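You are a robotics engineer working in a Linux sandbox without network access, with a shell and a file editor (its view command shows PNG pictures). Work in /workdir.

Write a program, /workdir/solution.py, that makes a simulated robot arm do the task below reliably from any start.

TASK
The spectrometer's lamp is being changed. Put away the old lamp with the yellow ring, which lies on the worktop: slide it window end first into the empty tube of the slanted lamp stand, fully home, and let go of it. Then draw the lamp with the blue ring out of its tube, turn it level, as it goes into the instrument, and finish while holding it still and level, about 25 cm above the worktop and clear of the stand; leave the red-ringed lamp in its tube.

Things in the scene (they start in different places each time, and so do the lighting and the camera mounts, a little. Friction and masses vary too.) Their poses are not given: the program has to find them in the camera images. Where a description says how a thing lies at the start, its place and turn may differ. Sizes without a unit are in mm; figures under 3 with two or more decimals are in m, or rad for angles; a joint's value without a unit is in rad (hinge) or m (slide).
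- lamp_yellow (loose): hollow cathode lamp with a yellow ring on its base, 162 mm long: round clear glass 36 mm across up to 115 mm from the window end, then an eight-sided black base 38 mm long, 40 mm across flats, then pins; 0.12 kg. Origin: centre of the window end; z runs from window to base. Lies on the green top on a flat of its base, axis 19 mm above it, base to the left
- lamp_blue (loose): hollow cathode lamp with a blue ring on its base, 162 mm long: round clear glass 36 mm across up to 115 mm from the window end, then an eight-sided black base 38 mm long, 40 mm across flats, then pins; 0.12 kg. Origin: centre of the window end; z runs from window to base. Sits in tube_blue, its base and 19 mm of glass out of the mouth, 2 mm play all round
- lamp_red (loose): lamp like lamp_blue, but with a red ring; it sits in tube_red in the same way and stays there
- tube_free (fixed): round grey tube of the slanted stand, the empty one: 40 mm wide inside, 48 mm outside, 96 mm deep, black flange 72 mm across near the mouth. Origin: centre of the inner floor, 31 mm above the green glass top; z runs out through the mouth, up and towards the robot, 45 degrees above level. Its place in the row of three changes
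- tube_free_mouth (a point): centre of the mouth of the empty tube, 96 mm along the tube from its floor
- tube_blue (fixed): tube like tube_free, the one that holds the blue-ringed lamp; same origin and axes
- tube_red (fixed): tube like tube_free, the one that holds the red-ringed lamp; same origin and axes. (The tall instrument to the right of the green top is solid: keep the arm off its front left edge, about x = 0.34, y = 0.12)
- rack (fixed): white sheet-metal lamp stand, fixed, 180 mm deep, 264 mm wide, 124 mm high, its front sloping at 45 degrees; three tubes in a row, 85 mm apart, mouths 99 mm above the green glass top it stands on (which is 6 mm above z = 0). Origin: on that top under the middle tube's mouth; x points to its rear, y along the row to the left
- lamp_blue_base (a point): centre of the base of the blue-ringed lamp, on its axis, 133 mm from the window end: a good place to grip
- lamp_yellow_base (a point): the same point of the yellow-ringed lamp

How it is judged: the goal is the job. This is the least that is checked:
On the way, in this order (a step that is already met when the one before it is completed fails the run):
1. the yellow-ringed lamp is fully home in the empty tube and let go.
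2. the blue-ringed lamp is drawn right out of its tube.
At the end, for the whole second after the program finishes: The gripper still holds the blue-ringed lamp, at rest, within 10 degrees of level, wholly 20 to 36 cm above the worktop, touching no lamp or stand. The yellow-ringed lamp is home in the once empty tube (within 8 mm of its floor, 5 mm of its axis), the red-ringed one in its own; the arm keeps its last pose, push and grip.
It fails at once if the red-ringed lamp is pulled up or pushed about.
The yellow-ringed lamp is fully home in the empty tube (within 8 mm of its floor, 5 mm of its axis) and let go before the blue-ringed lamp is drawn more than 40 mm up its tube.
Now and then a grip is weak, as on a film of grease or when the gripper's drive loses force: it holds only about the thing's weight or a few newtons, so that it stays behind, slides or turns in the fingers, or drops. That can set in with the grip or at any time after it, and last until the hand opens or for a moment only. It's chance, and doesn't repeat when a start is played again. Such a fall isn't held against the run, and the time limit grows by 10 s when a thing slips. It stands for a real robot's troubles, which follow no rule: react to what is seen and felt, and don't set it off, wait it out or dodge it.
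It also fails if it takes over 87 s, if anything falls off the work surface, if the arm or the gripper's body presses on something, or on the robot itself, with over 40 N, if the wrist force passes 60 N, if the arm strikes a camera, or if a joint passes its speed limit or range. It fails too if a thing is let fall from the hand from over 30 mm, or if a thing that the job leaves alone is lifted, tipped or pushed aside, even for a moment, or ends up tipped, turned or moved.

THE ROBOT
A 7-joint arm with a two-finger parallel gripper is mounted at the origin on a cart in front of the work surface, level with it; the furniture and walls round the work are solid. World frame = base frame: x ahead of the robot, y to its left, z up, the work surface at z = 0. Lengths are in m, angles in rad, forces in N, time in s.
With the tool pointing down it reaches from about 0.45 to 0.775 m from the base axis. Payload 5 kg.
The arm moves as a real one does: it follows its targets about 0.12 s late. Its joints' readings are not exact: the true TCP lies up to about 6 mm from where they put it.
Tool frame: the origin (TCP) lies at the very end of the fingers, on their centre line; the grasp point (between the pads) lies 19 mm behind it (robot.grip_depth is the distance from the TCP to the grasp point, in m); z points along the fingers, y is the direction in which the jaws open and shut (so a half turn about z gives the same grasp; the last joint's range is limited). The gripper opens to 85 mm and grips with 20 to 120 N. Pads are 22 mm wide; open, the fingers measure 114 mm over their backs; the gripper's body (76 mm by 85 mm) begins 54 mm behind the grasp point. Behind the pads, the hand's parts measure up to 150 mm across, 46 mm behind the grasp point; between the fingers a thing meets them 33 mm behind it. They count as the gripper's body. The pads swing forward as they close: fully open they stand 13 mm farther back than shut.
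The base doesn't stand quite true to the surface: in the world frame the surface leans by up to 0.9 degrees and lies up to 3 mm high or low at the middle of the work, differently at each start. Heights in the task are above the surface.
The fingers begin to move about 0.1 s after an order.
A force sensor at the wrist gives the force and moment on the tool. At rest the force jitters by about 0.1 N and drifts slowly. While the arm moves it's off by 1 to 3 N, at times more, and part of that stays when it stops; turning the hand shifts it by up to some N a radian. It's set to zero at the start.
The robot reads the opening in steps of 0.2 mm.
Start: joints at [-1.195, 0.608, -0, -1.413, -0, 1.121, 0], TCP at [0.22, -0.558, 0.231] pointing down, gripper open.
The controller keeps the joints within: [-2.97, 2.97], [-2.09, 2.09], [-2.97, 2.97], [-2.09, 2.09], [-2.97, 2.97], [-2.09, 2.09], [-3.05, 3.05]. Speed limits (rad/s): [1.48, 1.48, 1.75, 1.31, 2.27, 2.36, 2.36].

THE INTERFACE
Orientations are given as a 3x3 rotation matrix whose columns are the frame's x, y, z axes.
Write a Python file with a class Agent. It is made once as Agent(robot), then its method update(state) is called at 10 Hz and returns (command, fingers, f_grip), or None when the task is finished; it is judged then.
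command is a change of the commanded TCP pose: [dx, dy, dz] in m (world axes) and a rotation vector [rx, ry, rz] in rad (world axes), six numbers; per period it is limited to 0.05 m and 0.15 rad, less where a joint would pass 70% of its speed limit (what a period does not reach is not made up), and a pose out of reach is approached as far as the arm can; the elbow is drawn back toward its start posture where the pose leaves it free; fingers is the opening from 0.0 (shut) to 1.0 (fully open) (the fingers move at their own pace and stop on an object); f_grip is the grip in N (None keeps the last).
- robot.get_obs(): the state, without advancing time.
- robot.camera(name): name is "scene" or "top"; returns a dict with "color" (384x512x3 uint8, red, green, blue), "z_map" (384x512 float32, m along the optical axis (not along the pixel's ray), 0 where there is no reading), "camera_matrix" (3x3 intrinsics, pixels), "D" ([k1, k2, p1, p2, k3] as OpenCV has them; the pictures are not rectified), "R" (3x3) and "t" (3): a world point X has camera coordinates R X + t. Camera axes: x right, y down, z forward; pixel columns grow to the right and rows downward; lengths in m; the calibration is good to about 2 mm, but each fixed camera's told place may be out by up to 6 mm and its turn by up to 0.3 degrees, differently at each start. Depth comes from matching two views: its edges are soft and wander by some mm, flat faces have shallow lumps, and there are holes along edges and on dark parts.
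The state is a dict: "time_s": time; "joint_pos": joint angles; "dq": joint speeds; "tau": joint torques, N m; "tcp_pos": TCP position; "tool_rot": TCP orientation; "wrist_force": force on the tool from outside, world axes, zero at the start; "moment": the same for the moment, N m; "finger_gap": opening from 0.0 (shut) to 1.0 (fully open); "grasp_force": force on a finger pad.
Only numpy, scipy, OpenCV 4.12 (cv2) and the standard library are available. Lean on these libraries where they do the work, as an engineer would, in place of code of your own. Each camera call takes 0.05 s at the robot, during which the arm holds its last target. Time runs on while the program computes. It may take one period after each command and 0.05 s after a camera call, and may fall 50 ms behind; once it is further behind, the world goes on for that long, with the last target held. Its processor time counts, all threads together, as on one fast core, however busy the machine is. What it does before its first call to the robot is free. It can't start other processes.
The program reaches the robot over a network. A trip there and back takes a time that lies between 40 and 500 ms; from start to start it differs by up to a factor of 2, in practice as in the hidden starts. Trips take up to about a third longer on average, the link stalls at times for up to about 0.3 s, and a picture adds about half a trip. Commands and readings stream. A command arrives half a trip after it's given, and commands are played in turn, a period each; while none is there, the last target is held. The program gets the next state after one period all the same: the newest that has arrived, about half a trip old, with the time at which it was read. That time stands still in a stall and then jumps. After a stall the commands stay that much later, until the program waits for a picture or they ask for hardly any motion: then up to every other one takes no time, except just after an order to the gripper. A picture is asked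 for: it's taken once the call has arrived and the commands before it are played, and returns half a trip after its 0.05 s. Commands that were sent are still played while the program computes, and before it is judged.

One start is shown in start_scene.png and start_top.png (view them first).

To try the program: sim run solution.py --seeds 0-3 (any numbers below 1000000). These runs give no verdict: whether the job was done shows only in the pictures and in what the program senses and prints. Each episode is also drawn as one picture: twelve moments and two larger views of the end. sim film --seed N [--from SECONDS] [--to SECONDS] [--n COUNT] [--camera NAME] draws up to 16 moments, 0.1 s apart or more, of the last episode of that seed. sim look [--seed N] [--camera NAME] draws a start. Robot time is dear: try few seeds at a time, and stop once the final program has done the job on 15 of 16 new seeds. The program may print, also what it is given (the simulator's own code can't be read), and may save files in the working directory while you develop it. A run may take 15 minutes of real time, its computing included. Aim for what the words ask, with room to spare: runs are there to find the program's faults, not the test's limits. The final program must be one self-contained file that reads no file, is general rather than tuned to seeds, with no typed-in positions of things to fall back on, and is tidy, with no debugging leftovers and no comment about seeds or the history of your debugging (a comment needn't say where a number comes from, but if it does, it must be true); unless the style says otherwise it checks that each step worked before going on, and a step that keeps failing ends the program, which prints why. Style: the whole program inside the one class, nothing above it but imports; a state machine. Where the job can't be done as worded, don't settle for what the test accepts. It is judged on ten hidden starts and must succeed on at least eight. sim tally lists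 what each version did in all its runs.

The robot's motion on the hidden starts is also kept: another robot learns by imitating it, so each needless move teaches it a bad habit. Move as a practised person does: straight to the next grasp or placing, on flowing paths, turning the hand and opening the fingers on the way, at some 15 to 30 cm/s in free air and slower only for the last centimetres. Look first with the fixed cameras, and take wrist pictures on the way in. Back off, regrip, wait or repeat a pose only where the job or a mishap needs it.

View /workdir/start_scene.png

View /workdir/start_top.png

```bash
cd /workdir; ls -la; sim --help; sim run --help; sim film --help; sim look --help; nproc; python3 -c "import matplotlib; print(1)"; python3 -V
```

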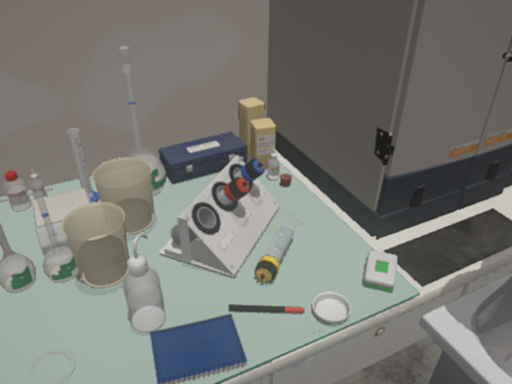

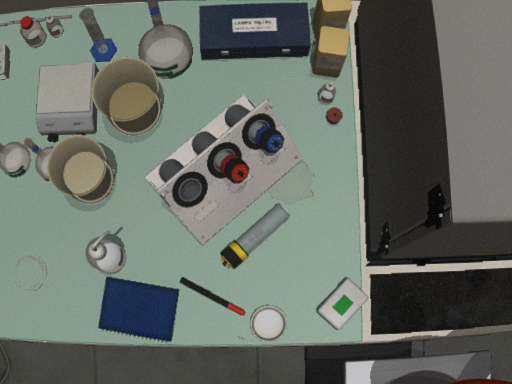

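```text
total 560
drwxr-xr-x  3 agent agent   4096 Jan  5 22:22 .
drwxr-xr-x 23 root  root    4096 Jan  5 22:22 ..
drwxr-xr-x  2 agent agent   4096 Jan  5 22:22 pics
-rw-r--r--  1 agent agent 225500 Jan  1  1970 start_scene.png
-rw-r--r--  1 agent agent 330822 Jan  1  1970 start_top.png
usage: sim [-h] {run,look,film,tally} ...

positional arguments:
  {run,look,film,tally}

options:
  -h, --help            show this help message and exit
usage: sim run [-h] [--seeds SEEDS] [--film] program

positional arguments:
  program

options:
  -h, --help     show this help message and exit
  --seeds SEEDS
  --film
usage: sim film [-h] [--seed SEED] [--from START] [--to STOP] [--n N]
                [--camera CAMERA]

options:
  -h, --help       show this help message and exit
  --seed SEED
  --from START
  --to STOP
  --n N
  --camera CAMERA
usage: sim look [-h] [--seed SEED] [--camera CAMERA]

options:
  -h, --help       show this help message and exit
  --seed SEED
  --camera CAMERA
4
Python 3.13.15
Traceback (most recent call last):
  File "<string>", line 1, in <module>
    import matplotlib; print(1)
    ^^^^^^^^^^^^^^^^^
ModuleNotFoundError: No module named 'matplotlib'
```

```bash
cd /workdir; mkdir -p data; cat > dump.py <<'E'
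import numpy as np, pickle, os
class Agent:
    def __init__(s, robot):
        s.r=robot
    def update(s, st):
        d={'st':st}
        for k in ('top','scene','top2','scene2'):
            d[k]=s.r.camera(k.rstrip('2')); print(k, s.r.get_obs()['time_s'])
        print(st, s.r.grip_depth, [a for a in dir(s.r) if a[0]!='_'])
        n='data/d_%d.pkl'%(int(abs(d['top']['t'][0])*1e7)%100000)
        print(n)
        pickle.dump(d,open(n,'wb'))
        return None
E
time sim run dump.py --seeds 0-7; ls data pics
```

```text
seed 0: ran (3.15 s)
  peaks (forces smoothed over 0.04 s; joint_speed as a share of its limit): {'wrist_N': 0.04, 'joint_speed': 0.0}
  printed:
    top 0.325
    scene 0.8
    top2 1.275
    scene2 1.7167
    {'time_s': 0.0, 'joint_pos': array([-1.19502057e+00,  6.07788649e-01,  3.97202595e-05, -1.41319179e+00,
           -7.55835563e-08,  1.12054724e+00,  3.90049833e-05]), 'dq': array([-2.06425238e-03, -8.39354440e-04, -1.76604481e-03, -7.88791621e-05,
            9.24845853e-04,  3.11835050e-03,  3.03479072e-04]), 'tau': array([-1.55089908e-01, -5.78819248e+01, -5.57969948e-01,  2.39225050e+01,
           -6.58524966e-01, -6.18623885e-03,  8.01906675e-03]), 'tcp_pos': array([ 0.22022066, -0.5581338 ,  0.23133086]), 'tool_rot': array([[ 3.66988347e-01, -9.30225538e-01,  4.48802488e-05],
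           [-9.30225536e-01, -3.66988350e-01, -5.21321132e-05],
           [ 6.49651515e-05, -2.26168755e-05, -9.99999998e-01]]), 'wrist_force': array([0., 0., 0.]), 'moment': array([-0.00185588, -0.00120045, -0.00279153]), 'grasp_force': 0.0, 'finger_gap': 1.0001405152224825} 0.0187 ['PlanningError', 'camera', 'get_obs', 'grip_depth']
    data/d_28399.pkl
seed 1: ran (3.55 s)
  peaks (forces smoothed over 0.04 s; joint_speed as a share of its limit): {'wrist_N': 0.03, 'joint_speed': 0.0}
  printed:
    top 0.375
    scene 0.9583
    top2 1.5167
    scene2 2.1
    {'time_s': 0.0, 'joint_pos': array([-1.19499564e+00,  6.07811614e-01,  4.76957437e-06, -1.41321665e+00,
            7.03835968e-06,  1.12061358e+00, -1.04038500e-05]), 'dq': array([-1.52274955e-03, -7.91683277e-05,  1.89492867e-03,  1.62055570e-03,
            1.13814495e-03,  1.21694795e-03,  8.25530795e-04]), 'tau': array([ 6.99890733e-01, -5.80095904e+01, -1.49067840e-01,  2.38714041e+01,
           -6.13104324e-01,  8.40798717e-03,  7.66161717e-03]), 'tcp_pos': array([ 0.22020527, -0.5581027 ,  0.23130813]), 'tool_rot': array([[ 3.67027930e-01, -9.30209922e-01, -9.62287727e-06],
           [-9.30209921e-01, -3.67027930e-01,  4.90767560e-05],
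           [-4.91835501e-05, -9.06124426e-06, -9.99999999e-01]]), 'wrist_force': array([0., 0., 0.]), 'moment': array([ 0.00275471, -0.00630266,  0.00186471]), 'grasp_force': 0.0, 'finger_gap': 1.0001405152224825} 0.0187 ['PlanningError', 'camera', 'get_obs', 'grip_depth']
    data/d_23910.pkl
seed 2: ran (3.19 s)
  peaks (forces smoothed over 0.04 s; joint_speed as a share of its limit): {'wrist_N': 0.02, 'joint_speed': 0.0}
  printed:
    top 0.3083
    scene 0.7667
    top2 1.2083
    scene2 1.7667
    {'time_s': 0.0, 'joint_pos': array([-1.19496196e+00,  6.07812522e-01,  2.08301035e-05, -1.41319407e+00,
           -2.02440256e-05,  1.12063365e+00,  6.14813594e-06]), 'dq': array([ 0.00121885,  0.00047036,  0.00112998, -0.00155846,  0.00092805,
            0.00054919,  0.00030614]), 'tau': array([-3.55160356e-01, -5.78477120e+01, -6.61884458e-01,  2.39352974e+01,
           -6.65144323e-01, -8.05233856e-03, -1.40492196e-03]), 'tcp_pos': array([ 0.22022735, -0.55809889,  0.23131572]), 'tool_rot': array([[ 3.67067168e-01, -9.30194438e-01, -2.33596020e-05],
           [-9.30194438e-01, -3.67067169e-01,  4.19470075e-05],
           [-4.75934161e-05,  6.33160259e-06, -9.99999999e-01]]), 'wrist_force': array([0., 0., 0.]), 'moment': array([ 0.00069377,  0.00361942, -0.00197127]), 'grasp_force': 0.0, 'finger_gap': 1.0001405152224825} 0.0187 ['PlanningError', 'camera', 'get_obs', 'grip_depth']
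    data/d_12431.pkl
seed 3: ran (2.94 s)
  peaks (forces smoothed over 0.04 s; joint_speed as a share of its limit): {'wrist_N': 0.03, 'joint_speed': 0.0}
  printed:
    top 0.3083
    scene 0.7083
    top2 1.0917
    scene2 1.525
    {'time_s': 0.0, 'joint_pos': array([-1.19498627e+00,  6.07807985e-01, -4.23229604e-06, -1.41319689e+00,
            4.06320228e-05,  1.12060033e+00,  1.40762953e-05]), 'dq': array([ 2.44281035e-04,  1.05103606e-03, -2.81409273e-04, -8.87146293e-04,
            5.70502182e-06, -1.00940396e-03,  8.43182936e-05]), 'tau': array([-8.81144769e-01, -5.81944564e+01, -9.20004177e-01,  2.37773260e+01,
           -6.84731075e-01,  2.54842952e-02,  9.49549852e-03]), 'tcp_pos': array([ 0.22021924, -0.55811201,  0.23131742]), 'tool_rot': array([[ 3.66993396e-01, -9.30223546e-01,  2.71781826e-05],
           [-9.30223547e-01, -3.66993396e-01,  2.42086204e-05],
           [-1.25452152e-05, -3.41661893e-05, -9.99999999e-01]]), 'wrist_force': array([0., 0., 0.]), 'moment': array([-0.00183338, -0.00254873, -0.00389745]), 'grasp_force': 0.0, 'finger_gap': 1.0001405152224825} 0.0187 ['PlanningError', 'camera', 'get_obs', 'grip_depth']
    data/d_47276.pkl
seed 4: ran (2.68 s)
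  peaks (forces smoothed over 0.04 s; joint_speed as a share of its limit): {'wrist_N': 0.02, 'joint_speed': 0.0}
  printed:
    top 0.25
    scene 0.55
    top2 0.9
    scene2 1.275
    {'time_s': 0.0, 'joint_pos': array([-1.19498951e+00,  6.07812555e-01,  1.36220409e-05, -1.41317678e+00,
            1.23662509e-05,  1.12059848e+00, -4.03076506e-05]), 'dq': array([-7.36440137e-04, -6.10770977e-04, -6.35710689e-04,  4.23949205e-04,
            6.49384338e-04, -5.81701773e-04,  6.78332064e-05]), 'tau': array([ 5.44014066e-01, -5.81330556e+01, -2.37559075e-01,  2.38182524e+01,
           -6.28304059e-01,  2.59399558e-02, -3.32328137e-03]), 'tcp_pos': array([ 0.22022322, -0.55812064,  0.23132192]), 'tool_rot': array([[ 3.67066046e-01, -9.30194881e-01,  1.93698935e-05],
           [-9.30194881e-01, -3.67066046e-01,  2.43914526e-06],
           [ 4.84114979e-06, -1.89131032e-05, -1.00000000e+00]]), 'wrist_force': array([0., 0., 0.]), 'moment': array([ 0.0072392 , -0.00519949,  0.00777407]), 'grasp_force': 0.0, 'finger_gap': 1.0001405152224825} 0.0187 ['PlanningError', 'camera', 'get_obs', 'grip_depth']
    data/d_52178.pkl
seed 5: ran (3.15 s)
  peaks (forces smoothed over 0.04 s; joint_speed as a share of its limit): {'wrist_N': 0.03, 'joint_speed': 0.0}
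  printed:
    top 0.45
    scene 0.8833
    top2 1.3
    scene2 1.7333
    {'time_s': 0.0, 'joint_pos': array([-1.19498426e+00,  6.07786212e-01,  7.37750555e-06, -1.41323518e+00,
            1.69915154e-05,  1.12056717e+00, -4.77594834e-05]), 'dq': array([-0.00087616, -0.00203024,  0.00043181, -0.0008292 ,  0.00112102,
           -0.0032104 , -0.00120801]), 'tau': array([-2.43639041e-01, -5.77404324e+01, -6.00174217e-01,  2.39697228e+01,
           -6.67195592e-01, -1.90730325e-02,  1.13525837e-02]), 'tcp_pos': array([ 0.22021857, -0.55810647,  0.2313167 ]), 'tool_rot': array([[ 3.67071228e-01, -9.30192837e-01,  1.96532574e-05],
           [-9.30192837e-01, -3.67071228e-01,  3.35007973e-06],
           [ 4.09792516e-06, -1.95110371e-05, -1.00000000e+00]]), 'wrist_force': array([0., 0., 0.]), 'moment': array([-0.00061179,  0.00163758,  0.00262506]), 'grasp_force': 0.0, 'finger_gap': 1.0001405152224825} 0.0187 ['PlanningError', 'camera', 'get_obs', 'grip_depth']
    data/d_33615.pkl
seed 6: ran (3.15 s)
  peaks (forces smoothed over 0.04 s; joint_speed as a share of its limit): {'wrist_N': 0.02, 'joint_speed': 0.0}
  printed:
    top 0.275
    scene 0.7333
    top2 1.275
    scene2 1.7333
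    {'time_s': 0.0, 'joint_pos': array([-1.19502288e+00,  6.07781914e-01,  6.38647996e-06, -1.41320762e+00,
           -2.86199369e-05,  1.12062929e+00, -4.64280553e-06]), 'dq': array([ 4.18584266e-05, -8.56108423e-04, -5.45302645e-04,  5.17160270e-04,
            3.70613479e-04, -6.86454502e-04,  1.70332171e-04]), 'tau': array([ 5.42408555e-01, -5.79239472e+01, -2.30477671e-01,  2.39002921e+01,
           -6.35610262e-01,  3.03811937e-03,  1.84905170e-03]), 'tcp_pos': array([ 0.22018321, -0.55811505,  0.2313292 ]), 'tool_rot': array([[ 3.67012893e-01, -9.30215854e-01, -3.01828663e-05],
           [-9.30215854e-01, -3.67012894e-01,  1.62265562e-05],
           [-2.61717009e-05,  2.21212255e-05, -9.99999999e-01]]), 'wrist_force': array([0., 0., 0.]), 'moment': array([0.00318484, 0.001159  , 0.00147715]), 'grasp_force': 0.0, 'finger_gap': 1.0001405152224825} 0.0187 ['PlanningError', 'camera', 'get_obs', 'grip_depth']
    data/d_75511.pkl
seed 7: ran (2.93 s)
  peaks (forces smoothed over 0.04 s; joint_speed as a share of its limit): {'wrist_N': 0.03, 'joint_speed': 0.0}
  printed:
    top 0.35
    scene 0.7167
    top2 1.1083
    scene2 1.525
    {'time_s': 0.0, 'joint_pos': array([-1.19501379e+00,  6.07813513e-01,  9.65556510e-07, -1.41324484e+00,
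            1.24181658e-05,  1.12057520e+00, -5.73575305e-06]), 'dq': array([ 7.83135900e-05,  1.37441035e-04,  1.60560667e-03, -1.30897924e-03,
            6.96031159e-04,  7.61316119e-04, -7.72577504e-04]), 'tau': array([-6.10992979e-01, -5.78493885e+01, -7.97520654e-01,  2.39444087e+01,
           -6.81476083e-01, -1.79146869e-02,  8.54026909e-03]), 'tcp_pos': array([ 0.22019371, -0.558105  ,  0.23129684]), 'tool_rot': array([[ 3.67001623e-01, -9.30220301e-01, -4.09658406e-06],
           [-9.30220300e-01, -3.67001623e-01,  4.23509029e-05],
           [-4.08991226e-05, -1.17321245e-05, -9.99999999e-01]]), 'wrist_force': array([0., 0., 0.]), 'moment': array([-0.00388765,  0.0026035 ,  0.00705305]), 'grasp_force': 0.0, 'finger_gap': 1.0001405152224825} 0.0187 ['PlanningError', 'camera', 'get_obs', 'grip_depth']
    data/d_11353.pkl
8 run
data:
d_11353.pkl
d_12431.pkl
d_23910.pkl
d_28399.pkl
d_33615.pkl
d_47276.pkl
d_52178.pkl
d_75511.pkl

pics:

real	0m15.291s
user	0m0.017s
sys	0m0.008s
```

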